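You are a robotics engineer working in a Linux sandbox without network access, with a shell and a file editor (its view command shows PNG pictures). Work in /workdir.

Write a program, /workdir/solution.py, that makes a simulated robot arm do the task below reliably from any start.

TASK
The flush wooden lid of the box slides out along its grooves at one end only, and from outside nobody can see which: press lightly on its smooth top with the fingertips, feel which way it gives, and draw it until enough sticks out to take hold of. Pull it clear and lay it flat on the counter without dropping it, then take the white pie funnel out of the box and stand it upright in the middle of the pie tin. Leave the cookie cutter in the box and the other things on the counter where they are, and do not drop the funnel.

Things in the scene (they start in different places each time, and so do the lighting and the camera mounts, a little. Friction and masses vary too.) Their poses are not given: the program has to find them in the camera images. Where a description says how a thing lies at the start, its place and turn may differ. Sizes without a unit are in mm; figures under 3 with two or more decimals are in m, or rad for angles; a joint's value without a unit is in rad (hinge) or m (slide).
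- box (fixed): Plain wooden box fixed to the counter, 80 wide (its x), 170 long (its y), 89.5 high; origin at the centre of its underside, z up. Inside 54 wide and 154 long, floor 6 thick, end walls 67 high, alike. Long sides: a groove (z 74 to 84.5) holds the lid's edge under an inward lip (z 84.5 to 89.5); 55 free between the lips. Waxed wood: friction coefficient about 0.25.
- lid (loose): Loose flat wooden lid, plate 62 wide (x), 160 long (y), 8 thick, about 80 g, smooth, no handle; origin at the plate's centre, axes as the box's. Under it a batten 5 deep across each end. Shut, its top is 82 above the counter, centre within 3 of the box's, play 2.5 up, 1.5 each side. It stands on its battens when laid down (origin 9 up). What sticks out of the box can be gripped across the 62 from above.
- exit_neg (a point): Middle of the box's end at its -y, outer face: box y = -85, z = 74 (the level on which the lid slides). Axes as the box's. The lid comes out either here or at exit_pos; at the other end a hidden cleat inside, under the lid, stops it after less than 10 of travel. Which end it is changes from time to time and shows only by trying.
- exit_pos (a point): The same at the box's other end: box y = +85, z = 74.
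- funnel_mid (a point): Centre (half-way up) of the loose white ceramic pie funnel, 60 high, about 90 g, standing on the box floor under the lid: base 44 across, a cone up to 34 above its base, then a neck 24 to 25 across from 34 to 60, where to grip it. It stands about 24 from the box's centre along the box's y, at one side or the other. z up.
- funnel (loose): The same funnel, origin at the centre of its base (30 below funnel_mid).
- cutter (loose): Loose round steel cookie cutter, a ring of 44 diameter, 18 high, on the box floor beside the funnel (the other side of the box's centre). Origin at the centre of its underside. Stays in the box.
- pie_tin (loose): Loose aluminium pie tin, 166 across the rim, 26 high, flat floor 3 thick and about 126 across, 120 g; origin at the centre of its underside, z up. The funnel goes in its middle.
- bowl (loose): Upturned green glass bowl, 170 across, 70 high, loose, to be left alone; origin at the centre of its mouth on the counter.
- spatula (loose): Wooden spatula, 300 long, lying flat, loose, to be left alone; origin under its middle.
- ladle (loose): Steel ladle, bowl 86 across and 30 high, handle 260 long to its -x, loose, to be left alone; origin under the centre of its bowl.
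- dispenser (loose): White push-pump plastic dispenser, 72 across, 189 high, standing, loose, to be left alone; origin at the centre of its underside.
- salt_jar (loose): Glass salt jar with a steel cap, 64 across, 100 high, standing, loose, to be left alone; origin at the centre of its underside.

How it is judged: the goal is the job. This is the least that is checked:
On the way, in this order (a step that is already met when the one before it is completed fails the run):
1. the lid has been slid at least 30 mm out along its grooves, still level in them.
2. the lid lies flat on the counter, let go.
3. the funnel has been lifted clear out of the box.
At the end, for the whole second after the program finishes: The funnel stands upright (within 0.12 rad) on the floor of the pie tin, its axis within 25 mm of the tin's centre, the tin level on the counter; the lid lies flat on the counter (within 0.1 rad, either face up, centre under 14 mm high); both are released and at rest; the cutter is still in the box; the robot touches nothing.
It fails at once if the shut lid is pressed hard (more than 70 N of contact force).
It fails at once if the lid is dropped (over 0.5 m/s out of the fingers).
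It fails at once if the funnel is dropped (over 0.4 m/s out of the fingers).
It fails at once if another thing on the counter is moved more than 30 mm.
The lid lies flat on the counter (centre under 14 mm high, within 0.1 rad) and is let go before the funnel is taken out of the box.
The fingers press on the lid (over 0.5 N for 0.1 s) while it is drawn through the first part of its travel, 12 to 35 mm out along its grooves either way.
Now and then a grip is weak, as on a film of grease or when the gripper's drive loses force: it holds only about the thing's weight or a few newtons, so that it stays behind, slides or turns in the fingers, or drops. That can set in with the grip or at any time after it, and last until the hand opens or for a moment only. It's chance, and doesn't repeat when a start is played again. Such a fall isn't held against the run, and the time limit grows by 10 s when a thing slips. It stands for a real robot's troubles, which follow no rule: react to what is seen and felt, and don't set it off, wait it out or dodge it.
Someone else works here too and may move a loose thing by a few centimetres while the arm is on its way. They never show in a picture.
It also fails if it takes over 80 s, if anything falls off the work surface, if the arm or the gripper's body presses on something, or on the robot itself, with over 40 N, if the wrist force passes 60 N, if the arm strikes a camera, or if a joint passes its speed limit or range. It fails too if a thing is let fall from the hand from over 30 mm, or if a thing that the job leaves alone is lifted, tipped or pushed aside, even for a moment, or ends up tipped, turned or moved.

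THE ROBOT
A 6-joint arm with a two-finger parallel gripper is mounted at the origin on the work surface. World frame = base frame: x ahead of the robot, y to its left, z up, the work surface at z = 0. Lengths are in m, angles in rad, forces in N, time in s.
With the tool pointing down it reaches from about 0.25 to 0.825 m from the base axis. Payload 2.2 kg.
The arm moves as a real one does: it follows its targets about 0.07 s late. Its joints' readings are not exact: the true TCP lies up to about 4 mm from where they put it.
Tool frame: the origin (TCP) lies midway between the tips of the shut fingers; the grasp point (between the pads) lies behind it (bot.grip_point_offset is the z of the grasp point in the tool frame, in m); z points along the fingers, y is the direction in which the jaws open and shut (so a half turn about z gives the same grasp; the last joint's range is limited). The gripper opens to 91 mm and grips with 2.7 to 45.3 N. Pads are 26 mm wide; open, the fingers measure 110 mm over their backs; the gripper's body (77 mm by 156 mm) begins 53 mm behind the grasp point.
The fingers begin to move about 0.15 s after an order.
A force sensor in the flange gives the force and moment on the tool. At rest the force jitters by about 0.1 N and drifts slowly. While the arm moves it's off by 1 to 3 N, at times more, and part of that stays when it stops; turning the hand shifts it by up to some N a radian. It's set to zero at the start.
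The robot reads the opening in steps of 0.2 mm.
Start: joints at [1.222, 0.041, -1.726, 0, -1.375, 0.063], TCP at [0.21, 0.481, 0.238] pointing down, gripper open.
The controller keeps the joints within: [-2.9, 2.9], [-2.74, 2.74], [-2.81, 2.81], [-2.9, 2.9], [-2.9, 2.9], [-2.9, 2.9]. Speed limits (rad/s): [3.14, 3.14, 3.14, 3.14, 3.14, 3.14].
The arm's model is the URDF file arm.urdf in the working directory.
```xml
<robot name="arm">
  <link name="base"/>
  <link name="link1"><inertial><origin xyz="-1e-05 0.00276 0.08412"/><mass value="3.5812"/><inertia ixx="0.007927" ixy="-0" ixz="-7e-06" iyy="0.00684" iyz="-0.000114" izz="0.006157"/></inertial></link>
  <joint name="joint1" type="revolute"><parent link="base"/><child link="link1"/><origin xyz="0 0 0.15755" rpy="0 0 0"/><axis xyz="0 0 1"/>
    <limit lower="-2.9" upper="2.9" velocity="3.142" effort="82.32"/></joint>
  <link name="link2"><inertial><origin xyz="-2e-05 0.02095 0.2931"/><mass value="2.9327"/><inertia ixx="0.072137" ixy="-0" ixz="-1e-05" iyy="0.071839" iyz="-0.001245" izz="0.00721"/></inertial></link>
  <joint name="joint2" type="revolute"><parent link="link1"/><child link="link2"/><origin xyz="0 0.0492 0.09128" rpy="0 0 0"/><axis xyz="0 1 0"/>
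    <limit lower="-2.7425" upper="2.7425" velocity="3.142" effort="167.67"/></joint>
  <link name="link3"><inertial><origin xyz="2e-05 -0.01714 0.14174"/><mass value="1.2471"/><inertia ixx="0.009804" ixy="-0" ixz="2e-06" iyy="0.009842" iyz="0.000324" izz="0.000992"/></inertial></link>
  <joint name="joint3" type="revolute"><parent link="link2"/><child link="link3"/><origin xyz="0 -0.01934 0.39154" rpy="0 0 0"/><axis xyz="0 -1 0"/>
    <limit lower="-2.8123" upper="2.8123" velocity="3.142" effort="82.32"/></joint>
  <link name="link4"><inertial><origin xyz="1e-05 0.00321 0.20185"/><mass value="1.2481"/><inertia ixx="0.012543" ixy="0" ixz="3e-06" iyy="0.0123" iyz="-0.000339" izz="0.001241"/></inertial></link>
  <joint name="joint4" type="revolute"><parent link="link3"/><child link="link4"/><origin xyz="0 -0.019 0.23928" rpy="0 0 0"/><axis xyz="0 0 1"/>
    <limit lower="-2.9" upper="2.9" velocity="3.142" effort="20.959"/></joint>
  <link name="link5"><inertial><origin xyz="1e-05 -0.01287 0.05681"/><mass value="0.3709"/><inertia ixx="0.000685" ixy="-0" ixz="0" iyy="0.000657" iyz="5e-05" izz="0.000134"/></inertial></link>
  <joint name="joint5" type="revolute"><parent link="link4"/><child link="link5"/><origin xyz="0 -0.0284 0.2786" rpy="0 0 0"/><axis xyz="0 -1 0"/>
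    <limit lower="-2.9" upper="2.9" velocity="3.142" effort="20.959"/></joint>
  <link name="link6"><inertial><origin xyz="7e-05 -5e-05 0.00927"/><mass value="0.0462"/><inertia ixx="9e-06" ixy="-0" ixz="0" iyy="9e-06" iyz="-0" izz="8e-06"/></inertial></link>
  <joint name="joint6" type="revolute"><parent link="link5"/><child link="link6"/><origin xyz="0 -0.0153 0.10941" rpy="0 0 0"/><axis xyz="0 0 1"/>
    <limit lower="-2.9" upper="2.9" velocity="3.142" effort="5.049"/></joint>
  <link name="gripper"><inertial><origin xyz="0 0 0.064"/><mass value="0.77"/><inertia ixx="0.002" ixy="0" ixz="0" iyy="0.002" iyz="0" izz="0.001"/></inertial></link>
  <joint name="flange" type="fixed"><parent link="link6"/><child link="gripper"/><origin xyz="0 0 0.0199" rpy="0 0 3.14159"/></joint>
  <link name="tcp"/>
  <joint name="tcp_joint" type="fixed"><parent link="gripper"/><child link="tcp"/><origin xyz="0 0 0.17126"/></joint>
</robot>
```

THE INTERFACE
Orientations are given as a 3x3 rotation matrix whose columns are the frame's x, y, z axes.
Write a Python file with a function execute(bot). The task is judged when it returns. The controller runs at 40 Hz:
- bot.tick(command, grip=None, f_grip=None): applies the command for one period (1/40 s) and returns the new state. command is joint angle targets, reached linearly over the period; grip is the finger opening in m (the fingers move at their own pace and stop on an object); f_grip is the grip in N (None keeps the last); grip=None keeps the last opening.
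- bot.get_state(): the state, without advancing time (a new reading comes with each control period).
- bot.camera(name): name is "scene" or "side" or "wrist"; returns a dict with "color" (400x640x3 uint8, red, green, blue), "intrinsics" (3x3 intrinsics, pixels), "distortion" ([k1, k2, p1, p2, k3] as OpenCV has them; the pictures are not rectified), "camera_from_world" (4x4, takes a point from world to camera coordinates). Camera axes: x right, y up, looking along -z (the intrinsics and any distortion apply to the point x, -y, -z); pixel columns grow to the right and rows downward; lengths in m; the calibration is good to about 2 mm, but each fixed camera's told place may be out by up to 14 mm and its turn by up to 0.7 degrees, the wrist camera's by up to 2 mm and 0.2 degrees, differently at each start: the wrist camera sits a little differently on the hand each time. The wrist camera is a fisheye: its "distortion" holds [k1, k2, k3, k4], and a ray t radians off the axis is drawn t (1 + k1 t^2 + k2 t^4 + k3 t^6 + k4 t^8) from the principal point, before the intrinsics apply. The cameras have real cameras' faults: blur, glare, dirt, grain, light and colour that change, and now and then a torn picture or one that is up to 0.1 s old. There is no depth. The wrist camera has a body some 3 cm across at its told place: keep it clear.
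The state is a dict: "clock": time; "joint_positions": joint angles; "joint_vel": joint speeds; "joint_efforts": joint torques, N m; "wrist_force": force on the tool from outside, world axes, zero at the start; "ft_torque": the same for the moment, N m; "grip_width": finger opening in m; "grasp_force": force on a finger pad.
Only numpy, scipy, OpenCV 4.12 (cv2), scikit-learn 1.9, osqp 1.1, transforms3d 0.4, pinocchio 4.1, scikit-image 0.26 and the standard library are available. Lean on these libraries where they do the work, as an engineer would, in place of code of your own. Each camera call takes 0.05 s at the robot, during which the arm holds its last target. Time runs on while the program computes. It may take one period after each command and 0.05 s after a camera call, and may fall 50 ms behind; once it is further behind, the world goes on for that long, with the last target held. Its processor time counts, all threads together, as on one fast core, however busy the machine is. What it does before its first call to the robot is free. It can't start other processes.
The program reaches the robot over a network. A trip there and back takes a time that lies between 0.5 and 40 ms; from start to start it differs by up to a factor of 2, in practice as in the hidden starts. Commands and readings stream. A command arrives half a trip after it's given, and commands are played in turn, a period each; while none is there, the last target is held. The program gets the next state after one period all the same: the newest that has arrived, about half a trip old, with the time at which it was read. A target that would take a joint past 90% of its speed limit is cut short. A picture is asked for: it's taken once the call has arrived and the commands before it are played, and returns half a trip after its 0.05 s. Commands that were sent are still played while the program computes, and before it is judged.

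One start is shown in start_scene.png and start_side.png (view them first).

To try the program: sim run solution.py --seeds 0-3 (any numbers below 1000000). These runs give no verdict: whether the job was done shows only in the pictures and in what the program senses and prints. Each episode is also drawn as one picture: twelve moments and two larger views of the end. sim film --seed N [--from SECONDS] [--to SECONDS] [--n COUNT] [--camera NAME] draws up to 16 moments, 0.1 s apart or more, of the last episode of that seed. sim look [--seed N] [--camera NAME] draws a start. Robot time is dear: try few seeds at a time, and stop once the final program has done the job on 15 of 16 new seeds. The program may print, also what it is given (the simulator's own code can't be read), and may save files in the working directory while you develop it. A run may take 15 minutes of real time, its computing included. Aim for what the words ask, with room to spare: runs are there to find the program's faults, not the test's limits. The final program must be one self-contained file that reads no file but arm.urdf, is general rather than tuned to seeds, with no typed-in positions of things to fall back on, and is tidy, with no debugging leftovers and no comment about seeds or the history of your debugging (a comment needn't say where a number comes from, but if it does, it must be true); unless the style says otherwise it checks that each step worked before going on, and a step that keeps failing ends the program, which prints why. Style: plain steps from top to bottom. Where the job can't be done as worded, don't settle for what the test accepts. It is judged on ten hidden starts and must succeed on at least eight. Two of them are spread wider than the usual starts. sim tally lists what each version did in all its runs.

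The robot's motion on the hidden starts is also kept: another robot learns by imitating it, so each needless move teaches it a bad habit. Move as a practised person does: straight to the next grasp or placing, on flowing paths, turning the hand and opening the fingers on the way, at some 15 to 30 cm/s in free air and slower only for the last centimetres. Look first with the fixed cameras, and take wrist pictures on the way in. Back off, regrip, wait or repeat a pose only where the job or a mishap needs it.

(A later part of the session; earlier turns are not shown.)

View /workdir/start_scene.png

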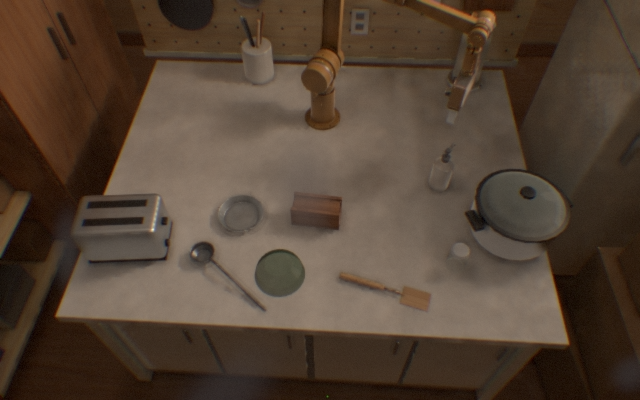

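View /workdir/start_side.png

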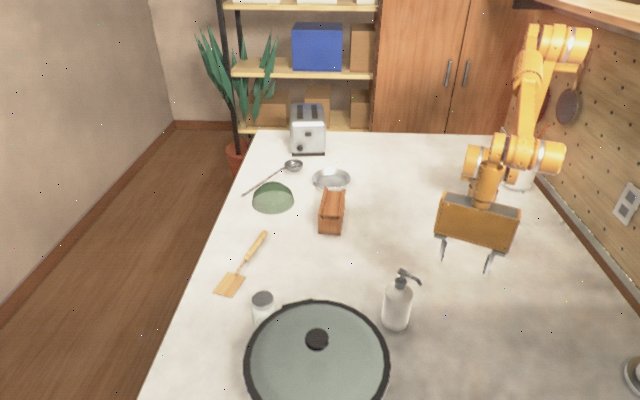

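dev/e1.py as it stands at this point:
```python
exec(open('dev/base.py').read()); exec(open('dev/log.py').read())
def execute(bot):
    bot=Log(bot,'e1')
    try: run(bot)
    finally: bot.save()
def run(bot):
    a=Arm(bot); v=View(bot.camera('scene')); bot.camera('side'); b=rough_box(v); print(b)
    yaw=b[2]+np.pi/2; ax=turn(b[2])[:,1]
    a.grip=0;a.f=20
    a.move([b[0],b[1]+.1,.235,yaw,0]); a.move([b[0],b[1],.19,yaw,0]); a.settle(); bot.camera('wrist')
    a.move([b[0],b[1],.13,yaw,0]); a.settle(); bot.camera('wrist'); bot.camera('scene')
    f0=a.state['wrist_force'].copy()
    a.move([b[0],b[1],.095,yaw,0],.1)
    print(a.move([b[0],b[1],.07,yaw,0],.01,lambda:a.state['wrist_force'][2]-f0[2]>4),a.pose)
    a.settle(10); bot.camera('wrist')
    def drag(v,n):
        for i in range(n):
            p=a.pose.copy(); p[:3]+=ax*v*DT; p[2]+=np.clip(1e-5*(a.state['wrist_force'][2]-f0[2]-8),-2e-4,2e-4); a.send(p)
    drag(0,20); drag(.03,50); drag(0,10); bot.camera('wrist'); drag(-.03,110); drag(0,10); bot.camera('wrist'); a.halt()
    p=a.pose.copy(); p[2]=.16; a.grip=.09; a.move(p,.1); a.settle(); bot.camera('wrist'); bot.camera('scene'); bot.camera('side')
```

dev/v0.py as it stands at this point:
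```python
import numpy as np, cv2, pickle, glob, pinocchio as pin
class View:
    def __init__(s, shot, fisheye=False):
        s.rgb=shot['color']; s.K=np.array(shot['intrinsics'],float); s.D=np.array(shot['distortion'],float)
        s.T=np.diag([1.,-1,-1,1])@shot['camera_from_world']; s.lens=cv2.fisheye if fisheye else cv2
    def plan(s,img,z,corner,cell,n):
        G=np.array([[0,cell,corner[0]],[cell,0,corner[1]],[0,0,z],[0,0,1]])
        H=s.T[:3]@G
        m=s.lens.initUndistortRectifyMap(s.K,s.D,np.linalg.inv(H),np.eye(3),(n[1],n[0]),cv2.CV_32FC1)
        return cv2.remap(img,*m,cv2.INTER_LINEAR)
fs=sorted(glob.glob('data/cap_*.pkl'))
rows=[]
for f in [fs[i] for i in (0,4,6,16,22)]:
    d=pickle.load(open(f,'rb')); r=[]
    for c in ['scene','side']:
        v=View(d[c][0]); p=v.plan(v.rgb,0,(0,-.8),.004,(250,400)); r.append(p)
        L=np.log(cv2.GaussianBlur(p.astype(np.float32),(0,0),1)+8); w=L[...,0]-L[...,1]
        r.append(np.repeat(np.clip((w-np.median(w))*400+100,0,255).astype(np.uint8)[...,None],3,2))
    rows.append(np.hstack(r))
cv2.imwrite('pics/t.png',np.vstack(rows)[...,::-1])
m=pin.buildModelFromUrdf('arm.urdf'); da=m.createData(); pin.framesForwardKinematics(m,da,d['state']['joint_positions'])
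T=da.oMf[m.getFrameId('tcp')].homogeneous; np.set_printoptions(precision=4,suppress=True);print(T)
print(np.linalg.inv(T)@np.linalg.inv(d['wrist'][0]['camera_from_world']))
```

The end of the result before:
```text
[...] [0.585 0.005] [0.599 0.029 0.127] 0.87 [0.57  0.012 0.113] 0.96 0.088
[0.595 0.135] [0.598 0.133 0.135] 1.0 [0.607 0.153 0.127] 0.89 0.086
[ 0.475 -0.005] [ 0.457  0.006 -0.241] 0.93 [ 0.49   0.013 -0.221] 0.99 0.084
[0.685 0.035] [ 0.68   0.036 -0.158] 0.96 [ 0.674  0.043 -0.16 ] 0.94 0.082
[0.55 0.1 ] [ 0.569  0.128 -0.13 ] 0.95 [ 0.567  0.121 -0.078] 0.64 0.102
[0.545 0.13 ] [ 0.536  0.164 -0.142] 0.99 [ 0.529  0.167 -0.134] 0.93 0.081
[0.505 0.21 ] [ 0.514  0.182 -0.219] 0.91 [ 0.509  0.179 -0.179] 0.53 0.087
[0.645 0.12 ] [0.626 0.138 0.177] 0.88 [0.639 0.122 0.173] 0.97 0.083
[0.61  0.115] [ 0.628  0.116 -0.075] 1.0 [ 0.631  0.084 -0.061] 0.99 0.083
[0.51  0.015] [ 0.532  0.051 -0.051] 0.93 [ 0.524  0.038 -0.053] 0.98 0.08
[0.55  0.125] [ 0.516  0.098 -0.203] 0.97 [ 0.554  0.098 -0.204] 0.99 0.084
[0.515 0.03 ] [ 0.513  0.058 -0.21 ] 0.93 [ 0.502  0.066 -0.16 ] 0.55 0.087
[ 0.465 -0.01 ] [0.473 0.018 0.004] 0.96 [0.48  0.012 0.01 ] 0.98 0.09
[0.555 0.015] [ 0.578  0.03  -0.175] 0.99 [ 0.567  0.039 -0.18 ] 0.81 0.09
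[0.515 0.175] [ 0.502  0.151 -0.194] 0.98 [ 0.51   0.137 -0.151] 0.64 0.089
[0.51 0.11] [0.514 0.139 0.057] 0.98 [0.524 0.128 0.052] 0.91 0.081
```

```bash
cd /workdir; python - <<'E'
s=open('dev/e1.py').read()
s=s.replace("v=View(bot.camera('scene')); bot.camera('side'); b=rough_box(v); print(b)","r=find_box([View(bot.camera(c)) for c in ('scene','side')]); b=(r[0][0]+r[1][0])/2; print(b)")
open('dev/e1.py','w').write(s)
E
sim run dev/e1.py --seeds 0-1
cat > dev/show.py <<'E'
import sys,pickle,cv2,numpy as np
d=pickle.load(open(sys.argv[1],'rb'))
cams=sys.argv[2].split(',') if len(sys.argv)>2 else ['wrist']
ims=[]
for n,c,st in d['shots']:
    if n in cams:
        im=np.ascontiguousarray((255*(c['color']/255.)**.7).astype(np.uint8)[...,::-1]); cv2.putText(im,'%.1f'%st['clock'],(5,390),0,.7,(255,255,255)); ims.append(im)
while len(ims)%3: ims.append(ims[0]*0)
cv2.imwrite(sys.argv[3] if len(sys.argv)>3 else 'pics/t.png',np.vstack([np.hstack(ims[i:i+3]) for i in range(0,len(ims),3)]))
E
cat > dev/tr.py <<'E'
exec(open('dev/base.py').read())
import sys,pickle
d=pickle.load(open(sys.argv[1],'rb')); t0,t1,k=float(sys.argv[2]),float(sys.argv[3]),int(sys.argv[4])
m=pin.buildModelFromUrdf('arm.urdf'); da=m.createData()
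def fk(q): pin.framesForwardKinematics(m,da,np.array(q)); return da.oMf[m.getFrameId('tcp')].translation*1000
for q,g,f,s in d['ticks'][::k]:
    if t0<=s['clock']<=t1: print('%5.2f cmd %6.1f %6.1f %6.1f act %6.1f %6.1f %6.1f F %5.1f %5.1f %5.1f M %5.2f %5.2f %5.2f w %4.1f gf %4.1f'%(s['clock'],*fk(q),*fk(s['joint_positions']),*s['wrist_force'],*s['ft_torque'],s['grip_width']*1000,s['grasp_force']))
E
i=0; for f in data/e1_*; do python dev/show.py $f wrist,scene pics/t$i.png; i=$((i+1)); done;  python dev/tr.py $(ls data/e1_*|head -1) 0 30 3
```

View /workdir/pics/t0.png

View /workdir/pics/t1.png

```text
seed 0: ran (13.73 s)
  peaks (forces smoothed over 0.04 s; joint_speed as a share of its limit): {'wrist_N': 28.31, 'joint_speed': 0.23}
  printed:
    [ 0.49552758 -0.02274597 -0.23208568]
    True [ 0.49552758 -0.02274597  0.079875    1.33871065  0.        ]
    log data/e1_220749773.pkl
seed 1: ran (13.82 s)
  peaks (forces smoothed over 0.04 s; joint_speed as a share of its limit): {'wrist_N': 16.25, 'joint_speed': 0.28}
  printed:
    [0.61457595 0.02229367 0.19890641]
    True [0.61457595 0.02229367 0.079875   1.76970274 0.        ]
    log data/e1_220750031.pkl
seed 0 drawn, picture: /workdir/pics/film_30_0.png
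seed 1 drawn, picture: /workdir/pics/film_30_1.png
2 run
 0.15 cmd  210.0  480.7  237.6 act  210.0  480.7  237.6 F  -0.0   0.1  -0.1 M -0.00 -0.02 -0.01 w 91.4 gf  0.0
 0.23 cmd  211.0  479.3  237.6 act  210.0  480.7  237.6 F   0.2   0.0  -0.2 M -0.01  0.02 -0.00 w 91.4 gf  0.0
 0.30 cmd  215.5  473.0  237.6 act  210.5  480.5  238.0 F  -1.2  -0.1  -0.4 M  0.01  0.06  0.00 w 91.2 gf  0.0
 0.38 cmd  224.5  460.2  237.5 act  214.8  476.2  239.5 F  -1.5   2.1   1.0 M  0.11  0.08 -0.00 w 86.1 gf  0.0
 0.45 cmd  236.1  443.8  237.4 act  223.3  464.0  239.5 F  -0.8   0.8   0.2 M  0.04  0.07 -0.01 w 78.4 gf  0.0
 0.53 cmd  248.2  426.8  237.3 act  234.8  447.5  239.4 F  -0.7   0.4  -1.2 M  0.02  0.02 -0.00 w 70.3 gf  0.0
 0.60 cmd  260.2  409.7  237.2 act  247.2  430.1  239.5 F  -0.9  -0.2  -0.2 M -0.02  0.01 -0.01 w 61.9 gf  0.0
 0.68 cmd  272.3  392.7  237.1 act  259.6  413.0  239.6 F  -1.8   0.8  -0.4 M  0.00  0.01 -0.01 w 53.6 gf  0.0
 0.75 cmd  284.4  375.6  237.0 act  272.0  396.1  239.5 F  -1.5  -0.0   0.4 M  0.02  0.02  0.01 w 45.2 gf  0.0
 0.82 cmd  296.4  358.6  236.8 act  284.4  379.2  239.5 F  -1.1   0.1   0.0 M -0.01  0.02 -0.01 w 36.9 gf  0.0
 0.90 cmd  308.5  341.5  236.7 act  296.7  362.3  239.4 F  -0.8   0.2  -0.6 M  0.02  0.01  0.00 w 28.5 gf  0.0
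 0.97 cmd  320.6  324.5  236.6 act  309.1  345.4  239.3 F  -1.3   0.4  -0.4 M  0.02  0.02 -0.01 w 20.2 gf  0.0
 1.05 cmd  332.6  307.4  236.5 act  321.5  328.5  239.2 F  -0.7   0.4  -0.4 M -0.02  0.01 -0.00 w 12.1 gf  0.0
 1.12 cmd  344.7  290.4  236.4 act  333.8  311.5  239.1 F  -0.7   0.9  -0.2 M  0.00  0.01 -0.01 w  3.9 gf  0.0
 1.20 cmd  356.8  273.3  236.3 act  346.1  294.4  239.0 F   0.2   1.2  -0.8 M  0.01  0.02 -0.00 w  0.7 gf  0.0
 1.27 cmd  368.8  256.3  236.2 act  358.3  277.3  238.9 F  -1.2   0.3   0.3 M  0.01  0.03 -0.00 w  0.5 gf  0.0
 1.35 cmd  380.9  239.2  236.1 act  370.5  260.1  238.8 F  -1.1   0.5  -1.2 M  0.01  0.04 -0.00 w  0.5 gf  0.0
 1.43 cmd  393.0  222.2  235.9 act  382.2  242.6  238.8 F  -0.5   0.5  -1.1 M  0.02  0.02 -0.01 w  0.5 gf  0.0
 1.50 cmd  405.0  205.1  235.8 act  393.1  224.6  238.5 F  -0.7   1.6  -0.0 M  0.03  0.03  0.00 w  0.5 gf  0.0
 1.57 cmd  417.1  188.1  235.7 act  403.2  206.3  236.4 F  -1.5   0.7  -0.3 M  0.02  0.05  0.01 w  0.5 gf  0.0
 1.65 cmd  429.2  171.0  235.6 act  414.3  188.8  235.5 F  -0.2   1.4  -0.4 M  0.03  0.01 -0.02 w  0.5 gf  0.0
 1.73 cmd  441.2  154.0  235.5 act  426.0  171.6  235.4 F  -0.8   1.2  -0.8 M  0.03  0.04 -0.02 w  0.5 gf  0.0
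 1.80 cmd  453.3  136.9  235.4 act  437.7  154.5  235.4 F  -1.3   0.3  -0.5 M -0.01  0.02 -0.01 w  0.5 gf  0.0
 1.88 cmd  465.4  119.9  235.3 act  449.6  137.5  235.4 F  -0.8   0.6  -0.6 M  0.01  0.02 -0.01 w  0.5 gf  0.0
 1.95 cmd  477.3  102.8  235.1 act  461.7  120.6  235.3 F  -0.0   1.0  -0.8 M  0.03  0.04 -0.01 w  0.5 gf  0.0
 2.02 cmd  487.5   85.5  233.7 act  473.6  103.7  235.1 F  -0.3   1.1  -1.0 M  0.02 -0.00 -0.01 w  0.5 gf  0.0
 2.10 cmd  493.5   67.6  229.4 act  484.3   86.6  233.9 F  -1.0   0.5   0.3 M  0.01  0.01 -0.01 w  0.5 gf  0.0
 2.17 cmd  495.4   49.1  222.3 act  491.2   68.9  230.1 F  -2.1   0.6  -1.0 M -0.00  0.04 -0.01 w  0.5 gf  0.0
 2.25 cmd  495.5   30.4  213.9 act  496.7   51.0  226.9 F  -0.5   0.5   1.1 M  0.02 -0.02  0.00 w  0.5 gf  0.0
 2.33 cmd  495.5   11.7  205.5 act  498.2   32.5  220.5 F  -0.8   0.7   0.1 M -0.00  0.01 -0.01 w  0.5 gf  0.0
 2.40 cmd  495.5   -5.5  197.7 act  497.9   13.7  212.1 F  -1.1   0.5  -1.0 M  0.01  0.05 -0.01 w  0.5 gf  0.0
 2.48 cmd  495.5  -17.3  192.4 act  497.7   -3.6  204.1 F  -1.4  -0.3  -0.8 M -0.05  0.04  0.01 w  0.5 gf  0.0
 2.55 cmd  495.5  -22.1  190.3 act  497.4  -16.2  198.1 F  -1.0  -0.7  -0.6 M -0.05  0.04 -0.01 w  0.5 gf  0.0
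 2.62 cmd  495.5  -22.7  190.0 act  497.1  -22.0  194.7 F  -0.8  -0.6  -0.7 M -0.05  0.05 -0.01 w  0.5 gf  0.0
 2.70 cmd  495.5  -22.7  190.0 act  496.8  -22.8  193.1 F  -1.0   0.7  -0.7 M  0.02  0.03 -0.01 w  0.5 gf  0.0
 2.84 cmd  495.5  -22.7  189.3 act  496.3  -22.8  191.8 F  -1.0   0.1  -0.3 M  0.00  0.05  0.01 w  0.5 gf  0.0
 2.92 cmd  495.5  -22.7  184.2 act  496.3  -22.9  190.6 F  -0.7   0.5   0.1 M  0.01  0.04 -0.00 w  0.5 gf  0.0
 2.99 cmd  495.5  -22.7  171.6 act  496.8  -22.8  186.0 F  -1.3   0.1   0.8 M  0.01  0.03  0.01 w  0.5 gf  0.0
 3.07 cmd  495.5  -22.7  154.0 act  497.1  -22.8  174.2 F  -0.4   0.5   0.9 M -0.01  0.01  0.00 w  0.5 gf  0.0
 3.14 cmd  495.5  -22.7  139.1 act  496.5  -22.8  156.6 F  -1.3  -0.5  -0.1 M -0.03  0.06  0.02 w  0.5 gf  0.0
 3.22 cmd  495.5  -22.7  131.7 act  495.1  -22.9  140.0 F  -1.3  -0.2  -0.4 M -0.00  0.04  0.00 w  0.5 gf  0.0
 3.29 cmd  495.5  -22.7  130.0 act  494.1  -22.9  130.6 F  -1.5   0.4  -1.3 M  0.00  0.04 -0.00 w  0.5 gf  0.0
 3.37 cmd  495.5  -22.7  130.0 act  494.5  -22.9  128.7 F  -1.4  -0.3  -0.2 M -0.01  0.01  0.02 w  0.5 gf  0.0
 3.58 cmd  495.5  -22.7  129.9 act  494.7  -22.9  128.7 F  -1.9   0.4  -0.2 M  0.01  0.05 -0.00 w  0.5 gf  0.0
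 3.65 cmd  495.5  -22.7  128.7 act  494.7  -22.9  128.7 F  -1.8   0.5  -0.2 M -0.00  0.06  0.02 w  0.5 gf  0.0
 3.73 cmd  495.5  -22.7  125.0 act  495.6  -22.9  128.7 F  -2.1   0.3  -0.5 M  0.01  0.07 -0.00 w  0.5 gf  0.0
 3.80 cmd  495.5  -22.7  118.7 act  497.4  -22.8  127.5 F  -1.1  -0.0   0.7 M  0.00  0.03 -0.00 w  0.5 gf  0.0
 3.88 cmd  495.5  -22.7  111.2 act  497.6  -22.8  121.6 F  -0.9   0.4   0.3 M  0.00  0.04 -0.00 w  0.5 gf  0.0
 3.95 cmd  495.5  -22.7  104.0 act  496.7  -22.8  113.2 F  -1.5   0.5  -0.3 M  0.00  0.07  0.01 w  0.5 gf  0.0
 4.03 cmd  495.5  -22.7   98.2 act  495.8  -22.9  104.8 F  -1.2   1.3  -0.3 M  0.04  0.05  0.00 w  0.5 gf  0.0
 4.10 cmd  495.5  -22.7   94.9 act  495.3  -22.9   98.1 F  -1.1   0.0  -0.6 M  0.01  0.03  0.00 w  0.5 gf  0.0
 4.17 cmd  495.5  -22.7   93.6 act  495.0  -22.9   94.4 F  -1.1   0.5  -0.5 M  0.02  0.05  0.00 w  0.5 gf  0.0
 4.25 cmd  495.5  -22.7   92.9 act  495.2  -22.9   93.1 F  -0.6   0.4  -0.0 M  0.00  0.03  0.01 w  0.5 gf  0.0
 4.33 cmd  495.5  -22.7   92.1 act  495.6  -22.9   92.8 F  -1.0   0.4  -0.7 M  0.00  0.01  0.00 w  0.5 gf  0.0
 4.40 cmd  495.5  -22.7   91.4 act  495.8  -22.9   92.4 F  -1.4   0.3  -0.5 M  0.02  0.03 -0.01 w  0.5 gf  0.0
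 4.47 cmd  495.5  -22.7   90.6 act  495.8  -22.9   91.7 F  -0.8   0.6  -0.6 M  0.02  0.02  0.01 w  0.5 gf  0.0
 4.55 cmd  495.5  -22.7   89.9 act  495.7  -22.9   90.8 F  -0.9   0.4  -0.0 M -0.01  0.04  0.01 w  0.5 gf  0.0
 4.62 cmd  495.5  -22.7   89.1 act  495.6  -22.9   90.0 F  -1.4  -0.0  -0.1 M  0.01  0.06 -0.00 w  0.5 gf  0.0
 4.70 cmd  495.5  -22.7   88.4 act  495.6  -22.9   89.2 F  -1.5   0.4   0.1 M  0.02  0.05  0.01 w  0.5 gf  0.0
 4.78 cmd  495.5  -22.7   87.6 act  495.6  -22.9   88.4 F  -1.4  -0.1  -0.1 M -0.00  0.03 -0.01 w  0.5 gf  0.0
 4.85 cmd  495.5  -22.7   86.9 act  495.5  -22.9   87.7 F  -1.2  -0.1  -0.3 M -0.01  0.04 -0.02 w  0.5 gf  0.0
 4.92 cmd  495.5  -22.7   86.1 act  495.5  -22.9   86.9 F  -1.3   0.3  -0.4 M  0.01  0.03  0.01 w  0.5 gf  0.0
 5.00 cmd  495.5  -22.7   85.4 act  495.5  -22.9   86.1 F  -1.5   0.3  -0.4 M -0.00  0.04  0.01 w  0.5 gf  0.0
 5.08 cmd  495.5  -22.7   84.6 act  495.5  -22.9   85.4 F  -1.2  -0.1  -0.3 M -0.00  0.04  0.02 w  0.5 gf  0.0
 5.15 cmd  495.5  -22.7   83.9 act  495.5  -22.9   84.6 F  -1.8   0.0  -0.3 M -0.00  0.05  0.00 w  0.5 gf  0.0
 5.22 cmd  495.5  -22.7   83.1 act  495.5  -22.9   83.9 F  -1.4  -0.1   0.2 M -0.00  0.04  0.01 w  0.5 gf  0.0
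 5.30 cmd  495.5  -22.7   82.4 act  495.5  -22.9   83.1 F  -1.1   0.2  -0.2 M -0.01  0.04  0.01 w  0.5 gf  0.0
 5.38 cmd  495.5  -22.7   81.6 act  495.5  -22.9   82.4 F  -1.4   0.5   0.0 M  0.02  0.04 -0.01 w  0.5 gf  0.0
 5.45 cmd  495.5  -22.7   80.9 act  495.5  -22.9   81.6 F  -1.4   0.0   0.2 M  0.01  0.04  0.00 w  0.5 gf  0.0
 5.53 cmd  495.5  -22.7   80.1 act  495.5  -22.9   80.9 F  -1.2  -0.3   0.1 M -0.00  0.03  0.01 w  0.5 gf  0.1
 5.60 cmd  495.5  -22.7   79.9 act  495.6  -22.9   80.8 F  -3.4   0.1   8.0 M  0.11  0.39  0.00 w  0.5 gf  4.2
 5.67 cmd  495.5  -22.7   79.9 act  495.6  -22.9   80.8 F  -3.0   0.4   8.2 M  0.08  0.38  0.01 w  0.5 gf  4.2
 5.75 cmd  495.5  -22.7   79.9 act  495.5  -22.9   80.8 F  -3.2   0.3   8.0 M  0.09  0.38  0.00 w  0.5 gf  4.2
 5.89 cmd  495.5  -22.7   79.9 act  495.6  -22.9   80.8 F  -3.5   0.4   8.2 M  0.10  0.39 -0.01 w  0.5 gf  4.2
 5.97 cmd  495.5  -22.7   79.9 act  495.5  -22.9   80.8 F  -3.3   0.2   8.3 M  0.09  0.38  0.01 w  0.5 gf  4.2
 6.04 cmd  495.5  -22.7   79.9 act  495.6  -22.9   80.8 F  -3.2   0.3   8.2 M  0.10  0.36  0.02 w  0.5 gf  4.2
 6.12 cmd  495.5  -22.7   79.9 act  495.6  -22.9   80.8 F  -3.2   0.4   8.1 M  0.10  0.38 -0.01 w  0.5 gf  4.2
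 6.19 cmd  495.5  -22.7   79.9 act  495.6  -22.9   80.8 F  -3.3   0.3   7.9 M  0.09  0.38  0.01 w  0.5 gf  4.2
 6.27 cmd  495.5  -22.7   79.9 act  495.6  -22.9   80.8 F  -3.2   0.1   8.2 M  0.10  0.36  0.01 w  0.5 gf  4.2
 6.34 cmd  495.5  -22.7   79.9 act  495.5  -22.9   80.8 F  -3.1   0.3   8.0 M  0.10  0.38  0.00 w  0.5 gf  4.2
 6.42 cmd  495.9  -21.3   79.8 act  495.5  -22.9   80.8 F  -3.3   0.2   8.0 M  0.05  0.39  0.00 w  0.5 gf  4.2
 6.49 cmd  496.4  -19.1   79.8 act  496.0  -22.1   80.8 F  -2.4  -2.7   9.3 M -0.50  0.21 -0.02 w  0.5 gf  4.8
 6.57 cmd  496.9  -16.9   79.9 act  496.3  -20.8   80.8 F  -2.2  -4.6  13.9 M -0.75  0.11 -0.04 w  0.5 gf  7.2
 6.64 cmd  497.4  -14.7   80.1 act  496.5  -19.1   80.8 F  -1.6  -4.9  17.5 M -0.89  0.06 -0.06 w  0.5 gf  8.7
 6.72 cmd  497.9  -12.5   80.4 act  496.6  -17.3   80.8 F  -1.5  -5.5  19.6 M -1.01  0.05 -0.06 w  0.5 gf  9.9
 6.79 cmd  498.5  -10.3   80.7 act  496.9  -15.2   80.8 F  -2.3  -4.9  17.1 M -0.87  0.14 -0.03 w  0.5 gf  8.7
 6.87 cmd  499.0   -8.1   81.0 act  497.3  -13.0   80.8 F  -2.3  -4.1  16.2 M -0.83  0.12 -0.04 w  0.5 gf  8.3
 6.94 cmd  499.5   -6.0   81.2 act  497.8  -10.8   80.8 F  -2.0  -4.4  15.9 M -0.81  0.14 -0.01 w  0.5 gf  7.9
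 7.02 cmd  500.0   -3.8   81.4 act  498.3   -8.6   80.8 F  -2.1  -4.5  14.4 M -0.79  0.11 -0.01 w  0.5 gf  7.5
 7.09 cmd  500.5   -1.6   81.6 act  498.8   -6.3   80.8 F  -2.4  -3.8  14.2 M -0.74  0.11  0.01 w  0.5 gf  7.2
 7.17 cmd  501.0    0.6   81.8 act  499.4   -4.1   80.8 F  -1.7  -3.5  14.4 M -0.71  0.12  0.02 w  0.5 gf  6.9
 7.24 cmd  501.6    2.8   82.0 act  499.9   -1.9   80.8 F  -1.0  -3.4  12.4 M -0.68  0.07 -0.01 w  0.5 gf  6.7
 7.32 cmd  502.1    5.0   82.1 act  500.4    0.4   80.8 F  -1.4  -4.2  12.4 M -0.67  0.09  0.00 w  0.5 gf  6.4
 7.39 cmd  502.6    7.2   82.2 act  500.9    2.6   80.8 F  -1.6  -3.8  12.6 M -0.67  0.10 -0.00 w  0.5 gf  6.3
 7.47 cmd  503.1    9.4   82.3 act  501.5    4.8   80.8 F  -1.3  -4.0  11.5 M -0.65  0.07  0.02 w  0.5 gf  6.1
 7.54 cmd  503.6   11.6   82.4 act  502.0    7.0   80.8 F  -1.1  -2.7  11.5 M -0.60  0.11 -0.01 w  0.5 gf  5.9
 7.62 cmd  504.2   13.7   82.5 act  502.5    9.2   80.8 F  -1.2  -3.0  11.1 M -0.59  0.10 -0.00 w  0.5 gf  5.8
 7.69 cmd  504.2   13.7   82.6 act  503.0   11.3   80.8 F  -1.2  -2.3  10.9 M -0.53  0.10 -0.01 w  0.5 gf  5.6
 7.77 cmd  504.2   13.7   82.7 act  503.2   11.8   80.8 F  -1.0  -2.7  10.4 M -0.53  0.08 -0.03 w  0.5 gf  5.5
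 7.84 cmd  504.2   13.7   82.7 act  503.2   11.8   80.8 F  -1.0  -2.7  10.4 M -0.54  0.07 -0.02 w  0.5 gf  5.5
 7.98 cmd  503.8   12.3   82.8 act  503.2   11.8   80.8 F  -0.9  -2.7  10.2 M -0.53  0.06 -0.02 w  0.5 gf  5.5
 8.06 cmd  503.3   10.1   82.9 act  503.2   11.8   80.8 F  -1.0  -1.7  10.3 M -0.36  0.07 -0.01 w  0.5 gf  5.5
 8.13 cmd  502.8    7.9   82.9 act  503.2   11.5   80.8 F  -0.9   3.9  10.3 M  0.74  0.06 -0.02 w  0.5 gf  5.5
 8.21 cmd  502.3    5.7   83.0 act  503.2   10.2   80.8 F  -1.5   4.0  11.1 M  0.74  0.05  0.00 w  0.5 gf  5.5
 8.28 cmd  501.7    3.5   83.1 act  503.3    8.5   80.8 F  -1.4   3.8  10.8 M  0.72  0.03  0.03 w  0.5 gf  5.4
 8.36 cmd  501.2    1.3   83.2 act  503.2    6.4   80.8 F  -1.3   1.9   7.2 M  0.50  0.03  0.03 w  0.5 gf  3.6
 8.43 cmd  500.7   -0.8   83.1 act  503.2    4.0   80.9 F  -1.8   1.0   2.2 M  0.22  0.07  0.02 w  0.5 gf  1.1
 8.51 cmd  500.2   -3.0   82.9 act  502.4    1.3   80.9 F  -0.5   2.2   1.9 M  0.21 -0.04  0.00 w  0.5 gf  1.1
 8.58 cmd  499.7   -5.2   82.7 act  501.0   -1.5   80.9 F  -0.9   1.2   0.5 M  0.14 -0.01  0.02 w  0.5 gf  0.6
 8.66 cmd  499.2   -7.4   82.4 act  499.9   -4.3   80.9 F  -1.5  -0.1  -0.5 M  0.02  0.04  0.00 w  0.5 gf  0.1
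 8.73 cmd  498.6   -9.6   82.2 act  499.0   -7.0   81.0 F  -0.5   0.6  -0.1 M  0.02  0.02  0.01 w  0.5 gf  0.0
 8.81 cmd  498.1  -11.8   81.9 act  498.5   -9.5   81.2 F  -0.9   0.5  -0.4 M  0.03  0.03 -0.01 w  0.5 gf  0.0
 8.88 cmd  497.6  -14.0   81.7 act  498.0  -11.9   81.3 F  -1.2   0.8  -0.5 M  0.03  0.05 -0.01 w  0.5 gf  0.0
 8.96 cmd  497.1  -16.2   81.4 act  497.4  -14.2   81.3 F  -1.4  -0.2  -0.1 M -0.01  0.06  0.01 w  0.5 gf  0.0
 9.03 cmd  496.6  -18.4   81.2 act  496.8  -16.4   81.2 F  -1.5  -0.4   0.2 M -0.01  0.05  0.00 w  0.5 gf  0.0
 9.11 cmd  496.0  -20.6   80.9 act  496.1  -18.5   81.0 F  -1.7  -0.1  -0.5 M  0.00  0.05 -0.01 w  0.5 gf  0.0
 9.18 cmd  495.5  -22.7   80.7 act  495.5  -20.7   80.9 F  -1.1   0.8   1.2 M  0.13  0.01  0.01 w  0.5 gf  0.5
 9.26 cmd  495.0  -24.9   80.4 act  495.0  -22.7   80.9 F  -1.2   1.0   1.7 M  0.15  0.01  0.00 w  0.5 gf  0.6
 9.33 cmd  494.5  -27.1   80.3 act  494.5  -24.8   80.9 F  -0.7   1.7   2.3 M  0.26  0.00 -0.01 w  0.5 gf  1.2
 9.41 cmd  494.0  -29.3   80.1 act  494.0  -26.9   80.9 F  -1.3   1.8   3.3 M  0.29 -0.00  0.02 w  0.5 gf  1.7
 9.48 cmd  493.5  -31.5   79.9 act  493.9  -28.9   80.8 F  -1.2   2.2   4.6 M  0.39  0.08  0.02 w  0.5 gf  2.5
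 9.56 cmd  492.9  -33.7   79.8 act  493.6  -31.1   80.8 F  -1.4   2.6   5.4 M  0.45  0.08  0.01 w  0.5 gf  2.9
 9.63 cmd  492.4  -35.9   79.8 act  493.3  -33.2   80.8 F  -1.4   2.5   5.8 M  0.46  0.08  0.01 w  0.5 gf  3.0
 9.71 cmd  491.9  -38.1   79.7 act  492.8  -35.4   80.8 F  -1.7   2.2   5.7 M  0.46  0.09  0.00 w  0.5 gf  3.1
 9.78 cmd  491.4  -40.3   79.6 act  492.4  -37.6   80.8 F  -1.6   2.2   6.2 M  0.48  0.07  0.01 w  0.5 gf  3.3
 9.86 cmd  490.9  -42.5   79.6 act  491.9  -39.8   80.8 F  -1.8   2.9   6.8 M  0.51  0.09  0.00 w  0.5 gf  3.4
 9.93 cmd  490.4  -44.6   79.5 act  491.4  -41.9   80.8 F  -2.0   2.8   7.2 M  0.50  0.11  0.00 w  0.5 gf  3.4
10.01 cmd  489.8  -46.8   79.5 act  490.9  -44.1   80.8 F  -2.2   2.7   6.6 M  0.51  0.10  0.01 w  0.5 gf  3.5
10.08 cmd  489.3  -49.0   79.5 act  490.4  -46.3   80.8 F  -1.6   3.9   7.0 M  0.57  0.08 -0.01 w  0.5 gf  3.6
10.16 cmd  488.8  -51.2   79.4 act  489.9  -48.5   80.8 F  -1.3   3.9   7.3 M  0.57  0.07 -0.01 w  0.5 gf  3.7
10.23 cmd  488.3  -53.4   79.4 act  489.7  -50.4   80.8 F  -0.6   3.9   6.3 M  0.67 -0.11  0.01 w  0.5 gf  3.3
10.31 cmd  487.8  -55.6   79.3 act  489.4  -52.5   80.8 F  -0.2   3.4   6.5 M  0.68 -0.15  0.03 w  0.5 gf  3.4
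10.38 cmd  487.2  -57.8   79.3 act  488.9  -54.6   80.8 F  -0.6   4.0   6.7 M  0.71 -0.14  0.03 w  0.5 gf  3.4
10.46 cmd  486.7  -60.0   79.2 act  488.5  -56.8   80.8 F  -0.1   4.5   6.5 M  0.73 -0.15  0.02 w  0.5 gf  3.5
10.53 cmd  486.2  -62.2   79.2 act  488.0  -59.0   80.8 F  -0.3   4.3   6.9 M  0.74 -0.15  0.03 w  0.5 gf  3.6
10.61 cmd  485.7  -64.3   79.1 act  487.5  -61.2   80.8 F  -0.0   4.0   7.2 M  0.74 -0.17  0.01 w  0.5 gf  3.6
10.68 cmd  485.2  -66.5   79.1 act  487.0  -63.4   80.8 F   0.4   4.2   7.7 M  0.75 -0.18  0.01 w  0.5 gf  3.7
10.76 cmd  485.2  -66.5   79.1 act  486.6  -65.3   80.8 F  -0.7   3.8   7.8 M  0.74 -0.17  0.02 w  0.5 gf  3.7
10.83 cmd  485.2  -66.5   79.1 act  486.5  -65.9   80.8 F  -0.5   4.4   7.9 M  0.77 -0.16  0.03 w  0.5 gf  3.8
10.91 cmd  485.2  -66.5   79.1 act  486.5  -65.9   80.8 F  -0.2   4.5   7.9 M  0.77 -0.16  0.02 w  0.5 gf  3.8
11.05 cmd  485.2  -66.5   79.2 act  486.5  -65.9   80.8 F  -0.4   4.5   7.8 M  0.75 -0.15  0.01 w  0.5 gf  3.8
11.12 cmd  485.2  -66.5   80.3 act  486.5  -65.9   80.8 F  -0.3   4.4   7.7 M  0.76 -0.15  0.00 w  0.5 gf  3.8
11.20 cmd  485.2  -66.5   84.0 act  486.3  -66.1   80.9 F  -1.1   0.6  -0.3 M  0.01  0.02  0.00 w  1.6 gf  0.0
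11.28 cmd  485.2  -66.5   90.2 act  486.8  -66.6   82.7 F  12.7  -2.8  -6.7 M -0.60 -2.66 -0.07 w  8.1 gf  6.9
11.35 cmd  485.2  -66.5   97.5 act  490.1  -67.3   87.6 F  25.1  -6.4 -13.2 M -1.35 -5.19 -0.04 w 15.8 gf 13.2
11.43 cmd  485.2  -66.5  104.8 act  481.4  -66.6   92.8 F  -1.1  -0.0  -1.5 M  0.04  0.07 -0.01 w 24.4 gf  0.0
11.50 cmd  485.2  -66.5  112.2 act  479.9  -66.5   99.0 F  -1.6   0.1  -1.8 M -0.01  0.06  0.00 w 32.7 gf  0.0
11.57 cmd  485.2  -66.5  119.5 act  481.0  -66.6  107.6 F  -0.8   0.4  -0.4 M  0.02  0.03  0.00 w 41.1 gf  0.0
11.65 cmd  485.2  -66.5  126.9 act  482.6  -66.7  116.6 F  -0.8   0.1   0.4 M -0.01  0.02  0.01 w 49.2 gf  0.0
11.72 cmd  485.2  -66.5  134.2 act  483.7  -66.8  125.1 F  -0.5  -0.1   0.1 M  0.01  0.01 -0.00 w 57.5 gf  0.0
11.80 cmd  485.2  -66.5  141.6 act  484.3  -66.8  133.1 F  -0.6   0.6  -0.4 M  0.01 -0.01 -0.01 w 65.9 gf  0.0
11.88 cmd  485.2  -66.5  148.9 act  484.6  -66.8  140.8 F  -1.1  -0.2  -0.6 M -0.01  0.03  0.00 w 74.2 gf  0.0
11.95 cmd  485.2  -66.5  155.1 act  484.8  -66.9  148.3 F   0.1  -0.0  -0.8 M  0.02  0.01  0.01 w 82.6 gf  0.0
12.03 cmd  485.2  -66.5  158.8 act  485.1  -66.9  154.9 F  -1.3  -0.7  -0.7 M -0.02  0.02  0.02 w 88.4 gf  0.0
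12.10 cmd  485.2  -66.5  159.9 act  485.5  -66.9  159.2 F  -1.2   0.2  -0.1 M  0.00  0.03  0.00 w 89.6 gf  0.0
12.18 cmd  485.2  -66.5  160.0 act  485.4  -66.9  160.5 F  -1.0   0.2  -0.4 M -0.01  0.04  0.01 w 90.0 gf  0.0
```

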